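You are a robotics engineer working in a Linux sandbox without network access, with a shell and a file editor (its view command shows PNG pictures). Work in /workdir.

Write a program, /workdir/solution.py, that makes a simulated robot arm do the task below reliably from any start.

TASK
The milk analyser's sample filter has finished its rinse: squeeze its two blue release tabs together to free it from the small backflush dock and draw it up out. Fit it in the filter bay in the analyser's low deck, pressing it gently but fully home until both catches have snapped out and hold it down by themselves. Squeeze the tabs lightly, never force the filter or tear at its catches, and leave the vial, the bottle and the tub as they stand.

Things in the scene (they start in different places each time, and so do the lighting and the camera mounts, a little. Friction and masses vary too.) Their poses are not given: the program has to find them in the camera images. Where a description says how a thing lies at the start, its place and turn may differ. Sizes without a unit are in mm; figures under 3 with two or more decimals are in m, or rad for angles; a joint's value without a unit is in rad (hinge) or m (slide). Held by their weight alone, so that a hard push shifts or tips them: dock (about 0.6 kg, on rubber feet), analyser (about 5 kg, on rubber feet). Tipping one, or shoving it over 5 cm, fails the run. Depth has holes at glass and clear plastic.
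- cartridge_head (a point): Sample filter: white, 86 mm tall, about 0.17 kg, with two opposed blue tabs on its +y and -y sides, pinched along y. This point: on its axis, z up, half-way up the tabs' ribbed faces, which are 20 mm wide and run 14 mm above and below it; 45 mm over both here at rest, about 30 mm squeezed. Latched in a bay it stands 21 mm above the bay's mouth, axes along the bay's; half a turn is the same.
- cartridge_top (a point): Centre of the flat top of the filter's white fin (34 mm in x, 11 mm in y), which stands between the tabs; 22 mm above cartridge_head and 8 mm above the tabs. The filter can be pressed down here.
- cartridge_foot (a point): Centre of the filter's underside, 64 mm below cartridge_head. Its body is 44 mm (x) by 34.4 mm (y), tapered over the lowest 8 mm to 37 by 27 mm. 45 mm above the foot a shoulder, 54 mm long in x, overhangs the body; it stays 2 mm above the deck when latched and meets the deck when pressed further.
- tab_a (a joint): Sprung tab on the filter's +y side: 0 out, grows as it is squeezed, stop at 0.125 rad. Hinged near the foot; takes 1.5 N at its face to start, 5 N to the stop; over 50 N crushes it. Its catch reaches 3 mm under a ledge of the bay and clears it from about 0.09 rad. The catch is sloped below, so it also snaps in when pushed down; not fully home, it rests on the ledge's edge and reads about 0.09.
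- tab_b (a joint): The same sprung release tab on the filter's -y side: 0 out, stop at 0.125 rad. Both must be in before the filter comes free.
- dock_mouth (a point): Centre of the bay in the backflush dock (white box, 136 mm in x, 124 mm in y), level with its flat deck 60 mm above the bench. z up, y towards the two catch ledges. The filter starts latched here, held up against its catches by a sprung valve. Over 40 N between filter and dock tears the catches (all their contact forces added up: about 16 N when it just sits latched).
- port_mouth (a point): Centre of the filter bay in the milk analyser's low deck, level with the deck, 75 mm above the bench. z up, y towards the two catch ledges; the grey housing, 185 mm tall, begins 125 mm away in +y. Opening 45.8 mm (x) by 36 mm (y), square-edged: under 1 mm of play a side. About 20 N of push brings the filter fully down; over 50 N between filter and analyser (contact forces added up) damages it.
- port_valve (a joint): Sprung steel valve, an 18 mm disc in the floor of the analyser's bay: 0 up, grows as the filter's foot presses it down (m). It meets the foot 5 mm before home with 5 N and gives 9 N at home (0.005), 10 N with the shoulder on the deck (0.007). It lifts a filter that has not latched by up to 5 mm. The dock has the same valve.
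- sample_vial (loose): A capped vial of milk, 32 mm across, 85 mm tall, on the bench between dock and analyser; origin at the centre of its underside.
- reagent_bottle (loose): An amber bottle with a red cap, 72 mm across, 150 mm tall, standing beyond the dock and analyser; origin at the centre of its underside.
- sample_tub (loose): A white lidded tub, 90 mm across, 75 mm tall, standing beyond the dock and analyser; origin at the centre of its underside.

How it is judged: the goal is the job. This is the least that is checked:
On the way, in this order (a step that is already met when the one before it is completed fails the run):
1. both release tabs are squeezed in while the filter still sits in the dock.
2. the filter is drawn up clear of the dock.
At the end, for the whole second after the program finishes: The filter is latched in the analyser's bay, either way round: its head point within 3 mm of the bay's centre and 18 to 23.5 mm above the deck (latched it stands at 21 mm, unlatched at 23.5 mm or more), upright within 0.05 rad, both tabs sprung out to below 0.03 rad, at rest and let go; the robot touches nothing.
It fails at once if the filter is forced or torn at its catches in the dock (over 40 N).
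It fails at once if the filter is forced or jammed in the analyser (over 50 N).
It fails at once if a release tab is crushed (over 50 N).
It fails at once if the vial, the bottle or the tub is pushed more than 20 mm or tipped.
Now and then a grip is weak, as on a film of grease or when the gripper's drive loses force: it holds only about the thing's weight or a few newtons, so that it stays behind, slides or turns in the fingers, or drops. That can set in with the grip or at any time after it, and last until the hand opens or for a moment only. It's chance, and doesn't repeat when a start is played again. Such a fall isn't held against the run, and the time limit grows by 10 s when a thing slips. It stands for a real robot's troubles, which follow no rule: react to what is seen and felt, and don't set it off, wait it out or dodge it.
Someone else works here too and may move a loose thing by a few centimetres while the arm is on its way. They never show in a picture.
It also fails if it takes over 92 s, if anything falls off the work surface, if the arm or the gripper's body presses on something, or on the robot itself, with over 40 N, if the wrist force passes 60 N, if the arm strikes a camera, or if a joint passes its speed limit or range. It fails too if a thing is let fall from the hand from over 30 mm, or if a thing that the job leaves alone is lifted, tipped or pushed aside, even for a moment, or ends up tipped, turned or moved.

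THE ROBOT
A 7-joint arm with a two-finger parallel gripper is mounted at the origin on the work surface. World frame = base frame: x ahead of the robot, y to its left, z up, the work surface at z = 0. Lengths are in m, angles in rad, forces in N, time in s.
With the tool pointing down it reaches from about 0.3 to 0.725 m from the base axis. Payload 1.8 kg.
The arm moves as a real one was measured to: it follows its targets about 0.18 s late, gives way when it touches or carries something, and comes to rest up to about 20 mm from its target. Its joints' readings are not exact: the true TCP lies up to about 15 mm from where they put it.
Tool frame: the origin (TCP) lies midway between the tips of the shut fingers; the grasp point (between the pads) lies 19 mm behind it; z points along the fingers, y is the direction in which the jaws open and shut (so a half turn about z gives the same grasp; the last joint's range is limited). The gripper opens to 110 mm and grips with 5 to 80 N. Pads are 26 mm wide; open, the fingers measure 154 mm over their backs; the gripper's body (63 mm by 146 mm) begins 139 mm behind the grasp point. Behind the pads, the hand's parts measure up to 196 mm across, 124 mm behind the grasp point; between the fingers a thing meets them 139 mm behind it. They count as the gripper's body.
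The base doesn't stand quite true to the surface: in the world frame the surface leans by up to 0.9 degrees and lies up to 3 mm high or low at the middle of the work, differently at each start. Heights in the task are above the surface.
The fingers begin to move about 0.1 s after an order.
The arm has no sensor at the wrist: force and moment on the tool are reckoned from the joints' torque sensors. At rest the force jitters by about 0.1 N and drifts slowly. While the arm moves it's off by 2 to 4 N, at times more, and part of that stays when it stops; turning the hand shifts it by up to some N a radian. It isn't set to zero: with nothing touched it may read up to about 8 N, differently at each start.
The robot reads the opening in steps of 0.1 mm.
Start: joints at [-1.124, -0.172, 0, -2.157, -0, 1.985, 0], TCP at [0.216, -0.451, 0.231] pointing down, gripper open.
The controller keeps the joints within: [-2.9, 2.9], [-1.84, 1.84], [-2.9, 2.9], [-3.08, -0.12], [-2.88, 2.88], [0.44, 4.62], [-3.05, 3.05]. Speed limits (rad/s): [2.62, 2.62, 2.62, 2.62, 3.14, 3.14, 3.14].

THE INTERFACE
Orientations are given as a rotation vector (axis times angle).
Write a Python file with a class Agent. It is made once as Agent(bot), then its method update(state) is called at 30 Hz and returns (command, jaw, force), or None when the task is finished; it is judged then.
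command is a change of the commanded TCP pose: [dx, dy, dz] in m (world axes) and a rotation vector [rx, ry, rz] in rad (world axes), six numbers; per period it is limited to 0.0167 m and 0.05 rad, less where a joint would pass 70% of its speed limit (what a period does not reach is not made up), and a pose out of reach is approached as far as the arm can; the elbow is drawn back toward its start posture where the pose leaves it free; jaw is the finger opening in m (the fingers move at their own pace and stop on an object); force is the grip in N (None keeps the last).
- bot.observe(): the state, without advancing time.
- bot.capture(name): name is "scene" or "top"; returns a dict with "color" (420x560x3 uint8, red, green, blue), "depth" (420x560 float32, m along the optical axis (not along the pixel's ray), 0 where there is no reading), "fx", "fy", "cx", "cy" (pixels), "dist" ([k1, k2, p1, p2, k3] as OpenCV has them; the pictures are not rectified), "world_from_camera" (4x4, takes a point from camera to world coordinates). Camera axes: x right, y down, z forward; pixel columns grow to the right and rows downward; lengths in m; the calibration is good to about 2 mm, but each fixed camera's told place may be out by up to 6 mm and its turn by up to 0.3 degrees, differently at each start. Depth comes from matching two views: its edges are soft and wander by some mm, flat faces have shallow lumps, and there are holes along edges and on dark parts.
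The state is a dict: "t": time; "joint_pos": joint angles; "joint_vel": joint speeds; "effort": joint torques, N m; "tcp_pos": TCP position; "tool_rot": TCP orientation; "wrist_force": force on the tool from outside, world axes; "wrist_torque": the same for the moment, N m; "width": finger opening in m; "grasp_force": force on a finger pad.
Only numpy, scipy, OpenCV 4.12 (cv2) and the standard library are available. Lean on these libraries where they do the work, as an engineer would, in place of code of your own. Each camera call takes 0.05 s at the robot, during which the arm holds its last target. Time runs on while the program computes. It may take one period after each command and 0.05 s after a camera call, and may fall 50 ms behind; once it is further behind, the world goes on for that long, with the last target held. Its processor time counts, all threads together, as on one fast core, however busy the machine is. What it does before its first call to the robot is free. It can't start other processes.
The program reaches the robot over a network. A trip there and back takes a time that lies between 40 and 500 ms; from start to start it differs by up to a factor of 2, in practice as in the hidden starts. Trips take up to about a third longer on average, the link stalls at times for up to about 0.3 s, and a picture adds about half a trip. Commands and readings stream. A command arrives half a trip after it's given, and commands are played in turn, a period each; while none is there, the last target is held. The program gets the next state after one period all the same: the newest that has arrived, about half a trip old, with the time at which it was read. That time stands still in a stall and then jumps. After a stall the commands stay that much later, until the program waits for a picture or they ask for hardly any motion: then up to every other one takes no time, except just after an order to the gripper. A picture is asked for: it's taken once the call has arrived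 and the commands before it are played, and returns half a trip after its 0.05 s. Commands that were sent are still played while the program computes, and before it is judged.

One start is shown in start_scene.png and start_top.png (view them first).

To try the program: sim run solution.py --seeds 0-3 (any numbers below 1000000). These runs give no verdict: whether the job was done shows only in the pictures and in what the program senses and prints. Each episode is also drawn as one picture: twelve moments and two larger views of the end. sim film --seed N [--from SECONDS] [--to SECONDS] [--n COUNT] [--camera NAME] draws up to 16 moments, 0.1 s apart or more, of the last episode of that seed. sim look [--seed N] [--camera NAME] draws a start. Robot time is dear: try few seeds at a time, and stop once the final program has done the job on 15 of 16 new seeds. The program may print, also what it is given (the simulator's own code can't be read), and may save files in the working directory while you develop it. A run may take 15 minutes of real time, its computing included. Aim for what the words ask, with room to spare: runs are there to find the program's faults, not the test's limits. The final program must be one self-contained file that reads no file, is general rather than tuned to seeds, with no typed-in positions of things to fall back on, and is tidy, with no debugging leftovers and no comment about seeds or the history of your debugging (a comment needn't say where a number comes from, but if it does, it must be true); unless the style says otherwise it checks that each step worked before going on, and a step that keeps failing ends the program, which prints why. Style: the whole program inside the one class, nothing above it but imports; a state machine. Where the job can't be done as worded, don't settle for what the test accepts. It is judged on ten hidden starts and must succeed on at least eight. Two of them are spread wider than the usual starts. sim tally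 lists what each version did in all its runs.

View /workdir/start_scene.png

View /workdir/start_top.png

```bash
cd /workdir; ls -la; sim --help; sim run --help; sim look --help; sim film --help; nproc; python3 -V
```

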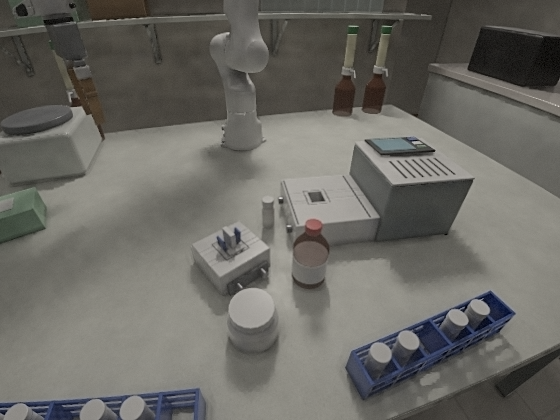

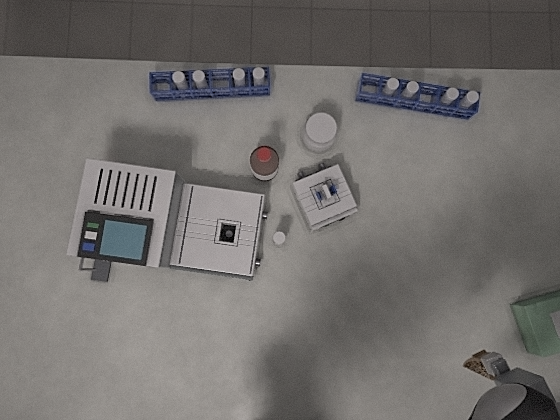

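```text
total 640
drwxr-xr-x  3 agent agent   4096 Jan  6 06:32 .
drwxr-xr-x 23 root  root    4096 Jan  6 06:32 ..
drwxr-xr-x  2 agent agent   4096 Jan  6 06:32 pics
-rw-r--r--  1 agent agent 305156 Jan  1  1970 start_scene.png
-rw-r--r--  1 agent agent 333239 Jan  1  1970 start_top.png
usage: sim [-h] {run,look,film,tally} ...

positional arguments:
  {run,look,film,tally}

options:
  -h, --help            show this help message and exit
usage: sim run [-h] [--seeds SEEDS] [--film] program

positional arguments:
  program

options:
  -h, --help     show this help message and exit
  --seeds SEEDS
  --film
usage: sim look [-h] [--seed SEED] [--camera CAMERA]

options:
  -h, --help       show this help message and exit
  --seed SEED
  --camera CAMERA
usage: sim film [-h] [--seed SEED] [--from START] [--to STOP] [--n N]
                [--camera CAMERA]

options:
  -h, --help       show this help message and exit
  --seed SEED
  --from START
  --to STOP
  --n N
  --camera CAMERA
4
Python 3.13.15
```

```bash
cd /workdir; mkdir -p dev data; cat > dev/grab.py <<'E'
import numpy as np, pickle, os, glob
class Agent:
    def __init__(s,bot):
        s.bot=bot
        n=len(glob.glob('/workdir/data/g*.pkl'))
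        d={'state':bot.observe()}
        for c in('top','scene'):
            d[c]=[bot.capture(c) for i in range(4)]
            print(bot.observe()['t'])
        pickle.dump(d,open('/workdir/data/g%d.pkl'%n,'wb'))
        print(n,d['state'])
        for c in('top','scene'):
            print({k:v for k,v in d[c][0].items() if k not in('color','depth')})
    def update(s,st): return None
E
sim run dev/grab.py --seeds 0-5; ls data pics; sim tally
```

```text
seed 0: ran (3.07 s)
  peaks (forces smoothed over 0.04 s; joint_speed as a share of its limit): {'wrist_N': 0.06, 'joint_speed': 0.0}
  printed:
    0.825
    1.7167
    0 {'t': 0.0, 'joint_pos': array([-1.12400152e+00, -1.71827569e-01,  2.72906493e-06, -2.15943798e+00,
           -1.81709540e-07,  1.98516452e+00,  2.64599725e-06]), 'joint_vel': array([-0.00352871, -0.00107599, -0.00336638,  0.00050908,  0.00166849,
            0.00575757,  0.00016304]), 'effort': array([ -1.89673189, -29.11374319,  -2.02740139,  27.84063677,
             0.22914189,   3.44025571,   0.11870995]), 'tcp_pos': array([ 0.21557546, -0.44994876,  0.22991296]), 'tool_rot': array([-2.65728253,  1.67339749,  0.00325025]), 'wrist_force': array([ 2.56379066,  2.52462029, -4.07545055]), 'wrist_torque': array([ 0.37252378, -0.24065361,  0.08329186]), 'grasp_force': 0.0, 'width': 0.11048999999999999}
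    {'fx': 473.1328861822535, 'fy': 473.1328861822535, 'cx': 279.68070485673724, 'cy': 206.3676169701039, 'dist': array([0.04603596, 0.        , 0.        , 0.        , 0.        ]), 'world_from_camera': array([[-0.0073272 , -0.99065098,  0.13622385,  0.43220546],
           [-0.99995256,  0.00813298,  0.00535952, -0.04870803],
           [-0.00641732, -0.13617812, -0.99066358,  1.22074738],
           [ 0.        ,  0.        ,  0.        ,  1.        ]])}
    {'fx': 283.42635222031913, 'fy': 283.42635222031913, 'cx': 275.0697190087187, 'cy': 212.09887386509578, 'dist': array([-0.05896717,  0.        ,  0.        ,  0.        ,  0.        ]), 'world_from_camera': array([[ 0.2393086 ,  0.63936408, -0.73071538,  1.06821957],
           [ 0.97085558, -0.14743873,  0.1889478 , -0.15622299],
           [ 0.01307069, -0.75463594, -0.65601354,  0.52578461],
           [ 0.        ,  0.        ,  0.        ,  1.        ]])}
seed 1: ran (2.53 s)
  peaks (forces smoothed over 0.04 s; joint_speed as a share of its limit): {'wrist_N': 0.06, 'joint_speed': 0.0}
  printed:
    0.5833
    1.2
    0 {'t': 0.0, 'joint_pos': array([-1.12399972e+00, -1.71825437e-01,  1.87789445e-07, -2.15943991e+00,
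            5.45444006e-07,  1.98516759e+00, -8.74730052e-07]), 'joint_vel': array([-0.00329163, -0.00039759,  0.00415378,  0.00298887,  0.00259621,
            0.00262634,  0.00113995]), 'effort': array([  1.39431822, -28.1001026 ,   1.35407124,  25.29443638,
             0.91832724,   2.41493225,  -0.04776224]), 'tcp_pos': array([ 0.21557538, -0.44994882,  0.22991125]), 'tool_rot': array([-2.65728341,  1.67339336,  0.00325064]), 'wrist_force': array([-0.28792696, -4.12008989, -1.09713647]), 'wrist_torque': array([-0.01969951,  0.0077114 , -0.0711569 ]), 'grasp_force': 0.0, 'width': 0.11048999999999999}
    {'fx': 473.1328861822535, 'fy': 473.1328861822535, 'cx': 279.68070485673724, 'cy': 206.3676169701039, 'dist': array([0.04603596, 0.        , 0.        , 0.        , 0.        ]), 'world_from_camera': array([[-2.00240188e-02, -9.90902056e-01,  1.33087016e-01,
             4.29792573e-01],
           [-9.99796203e-01,  2.01875675e-02, -1.20491081e-04,
            -2.69233491e-02],
           [-2.56730826e-03, -1.33062306e-01, -9.91104350e-01,
             1.24103594e+00],
           [ 0.00000000e+00,  0.00000000e+00,  0.00000000e+00,
             1.00000000e+00]])}
    {'fx': 283.42635222031913, 'fy': 283.42635222031913, 'cx': 275.0697190087187, 'cy': 212.09887386509578, 'dist': array([-0.05896717,  0.        ,  0.        ,  0.        ,  0.        ]), 'world_from_camera': array([[ 0.29245605,  0.58533997, -0.75620538,  1.07686063],
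           [ 0.95627187, -0.17596551,  0.23362416, -0.17284675],
           [ 0.0036835 , -0.79146274, -0.61120632,  0.47974453],
           [ 0.        ,  0.        ,  0.        ,  1.        ]])}
seed 2: ran (3.0 s)
  peaks (forces smoothed over 0.04 s; joint_speed as a share of its limit): {'wrist_N': 0.06, 'joint_speed': 0.0}
  printed:
    0.7917
    1.65
    0 {'t': 0.0, 'joint_pos': array([-1.12399728e+00, -1.71826436e-01,  1.55615254e-06, -2.15943809e+00,
           -1.46240728e-06,  1.98517071e+00,  5.05420189e-07]), 'joint_vel': array([ 0.00223982,  0.00141314,  0.00247575, -0.00265304,  0.00185454,
            0.00102959,  0.00033956]), 'effort': array([-7.78871935e-02, -2.89388363e+01, -1.96735711e-01,  2.72945128e+01,
            4.81815026e-01,  3.03901765e+00,  1.32177299e-02]), 'tcp_pos': array([ 0.2155774 , -0.44995004,  0.22991288]), 'tool_rot': array([-2.65729027,  1.67339171,  0.00324449]), 'wrist_force': array([-0.21317155, -0.16137704, -3.95339545]), 'wrist_torque': array([ 0.11388562, -0.28652671,  0.00154178]), 'grasp_force': 0.0, 'width': 0.11048999999999999}
    {'fx': 473.1328861822535, 'fy': 473.1328861822535, 'cx': 279.68070485673724, 'cy': 206.3676169701039, 'dist': array([0.04603596, 0.        , 0.        , 0.        , 0.        ]), 'world_from_camera': array([[ 0.01443412, -0.98954716,  0.14348547,  0.42252981],
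           [-0.99975846, -0.01666128, -0.01433241, -0.02393487],
           [ 0.01657325, -0.14324394, -0.98954864,  1.24363829],
           [ 0.        ,  0.        ,  0.        ,  1.        ]])}
    {'fx': 283.42635222031913, 'fy': 283.42635222031913, 'cx': 275.0697190087187, 'cy': 212.09887386509578, 'dist': array([-0.05896717,  0.        ,  0.        ,  0.        ,  0.        ]), 'world_from_camera': array([[ 0.21776526,  0.63285497, -0.74301607,  1.0860384 ],
           [ 0.97598013, -0.14619864,  0.1615201 , -0.15097637],
           [-0.00640914, -0.76034239, -0.64949086,  0.5095459 ],
           [ 0.        ,  0.        ,  0.        ,  1.        ]])}
seed 3: ran (2.93 s)
  peaks (forces smoothed over 0.04 s; joint_speed as a share of its limit): {'wrist_N': 0.06, 'joint_speed': 0.0}
  printed:
    0.7417
    1.575
    0 {'t': 0.0, 'joint_pos': array([-1.12399911e+00, -1.71827633e-01,  5.29802393e-06, -2.15944250e+00,
            2.71233534e-06,  1.98516801e+00,  8.72970678e-07]), 'joint_vel': array([ 0.00021586,  0.0016079 , -0.00055   , -0.00140732,  0.0006405 ,
           -0.00222324, -0.00052322]), 'effort': array([ -1.49500438, -25.9875832 ,  -1.72937029,  24.22630894,
             0.53158585,   2.44966856,   0.10985286]), 'tcp_pos': array([ 0.21557807, -0.44994672,  0.22991116]), 'tool_rot': array([-2.65728516,  1.67338886,  0.00324968]), 'wrist_force': array([1.71252675, 1.12896388, 2.37849472]), 'wrist_torque': array([-0.02169926, -0.14025276,  0.06775332]), 'grasp_force': 0.0, 'width': 0.11048999999999999}
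    {'fx': 473.1328861822535, 'fy': 473.1328861822535, 'cx': 279.68070485673724, 'cy': 206.3676169701039, 'dist': array([0.04603596, 0.        , 0.        , 0.        , 0.        ]), 'world_from_camera': array([[ 0.02343264, -0.99181839,  0.12548778,  0.42033526],
           [-0.99965903, -0.02179926,  0.01437383, -0.03315369],
           [-0.01152069, -0.12578181, -0.99199103,  1.24082128],
           [ 0.        ,  0.        ,  0.        ,  1.        ]])}
    {'fx': 283.42635222031913, 'fy': 283.42635222031913, 'cx': 275.0697190087187, 'cy': 212.09887386509578, 'dist': array([-0.05896717,  0.        ,  0.        ,  0.        ,  0.        ]), 'world_from_camera': array([[ 0.2415682 ,  0.64000445, -0.72941011,  1.07897122],
           [ 0.97038197, -0.15784766,  0.18287412, -0.16332754],
           [ 0.00190457, -0.75198299, -0.65917976,  0.51587539],
           [ 0.        ,  0.        ,  0.        ,  1.        ]])}
seed 4: ran (2.68 s)
  peaks (forces smoothed over 0.04 s; joint_speed as a share of its limit): {'wrist_N': 0.06, 'joint_speed': 0.0}
  printed:
    0.6583
    1.3417
    1 {'t': 0.0, 'joint_pos': array([-1.12399935e+00, -1.71825674e-01,  8.73803468e-07, -2.15943849e+00,
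            7.87778500e-07,  1.98516613e+00, -2.61115954e-06]), 'joint_vel': array([-0.00112182, -0.00071583, -0.00192797,  0.00214435,  0.00155059,
           -0.00097746, -0.00139619]), 'effort': array([  2.80737632, -27.69989375,   2.65401942,  26.23361684,
             1.97499214,   3.03910457,   0.25499991]), 'tcp_pos': array([ 0.21557595, -0.44994869,  0.22991192]), 'tool_rot': array([-2.65728567,  1.67338981,  0.00325028]), 'wrist_force': array([-5.55023347, -1.49747426, -1.08493478]), 'wrist_torque': array([-0.24601385,  0.77531934,  0.27296738]), 'grasp_force': 0.0, 'width': 0.11048999999999999}
    {'fx': 473.1328861822535, 'fy': 473.1328861822535, 'cx': 279.68070485673724, 'cy': 206.3676169701039, 'dist': array([0.04603596, 0.        , 0.        , 0.        , 0.        ]), 'world_from_camera': array([[ 0.01180236, -0.99024011,  0.13887128,  0.42641498],
           [-0.99986462, -0.01009485,  0.01299361, -0.03775093],
           [-0.01146491, -0.13900583, -0.99022519,  1.24700753],
           [ 0.        ,  0.        ,  0.        ,  1.        ]])}
    {'fx': 283.42635222031913, 'fy': 283.42635222031913, 'cx': 275.0697190087187, 'cy': 212.09887386509578, 'dist': array([-0.05896717,  0.        ,  0.        ,  0.        ,  0.        ]), 'world_from_camera': array([[ 0.23997818,  0.59287968, -0.7687029 ,  1.08868732],
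           [ 0.97069254, -0.15707199,  0.18189112, -0.13467627],
           [-0.01290215, -0.78982407, -0.61319774,  0.50975355],
           [ 0.        ,  0.        ,  0.        ,  1.        ]])}
seed 5: ran (2.73 s)
  peaks (forces smoothed over 0.04 s; joint_speed as a share of its limit): {'wrist_N': 0.07, 'joint_speed': 0.0}
  printed:
    0.7833
    1.3917
    1 {'t': 0.0, 'joint_pos': array([-1.12399880e+00, -1.71828694e-01,  5.06576592e-07, -2.15943993e+00,
            1.13767010e-06,  1.98516585e+00, -3.35874024e-06]), 'joint_vel': array([-0.0017683 , -0.00331847,  0.00131365, -0.0004185 ,  0.00164898,
           -0.0046184 , -0.00211398]), 'effort': array([  0.7940481 , -26.87548372,   0.54763366,  24.70419634,
             1.31077709,   1.81386849,  -0.15403544]), 'tcp_pos': array([ 0.21557596, -0.44994824,  0.22991272]), 'tool_rot': array([-2.65728665,  1.67338895,  0.00324823]), 'wrist_force': array([-0.42190286, -2.60574731, -0.87094629]), 'wrist_torque': array([-0.9474464 ,  0.219981  , -0.18294949]), 'grasp_force': 0.0, 'width': 0.11048999999999999}
    {'fx': 473.1328861822535, 'fy': 473.1328861822535, 'cx': 279.68070485673724, 'cy': 206.3676169701039, 'dist': array([0.04603596, 0.        , 0.        , 0.        , 0.        ]), 'world_from_camera': array([[-0.01611926, -0.99115483,  0.131728  ,  0.42467761],
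           [-0.99986176,  0.01544128, -0.00616675, -0.03195221],
           [ 0.00407816, -0.13180919, -0.99126672,  1.2295203 ],
           [ 0.        ,  0.        ,  0.        ,  1.        ]])}
    {'fx': 283.42635222031913, 'fy': 283.42635222031913, 'cx': 275.0697190087187, 'cy': 212.09887386509578, 'dist': array([-0.05896717,  0.        ,  0.        ,  0.        ,  0.        ]), 'world_from_camera': array([[ 0.24958796,  0.62601647, -0.73878903,  1.0745492 ],
           [ 0.9679468 , -0.13921292,  0.20904248, -0.17058865],
           [ 0.02801506, -0.76728296, -0.64069651,  0.50736757],
           [ 0.        ,  0.        ,  0.        ,  1.        ]])}
6 run
data:
g0.pkl
g1.pkl

pics:
version 1, dev/grab.py: 6 runs, on seeds 0-5; peak wrist force 0 N, highest fall 0 mm, largest shift of a thing to be left alone 0 mm
The program as it stands hasn't run.
```

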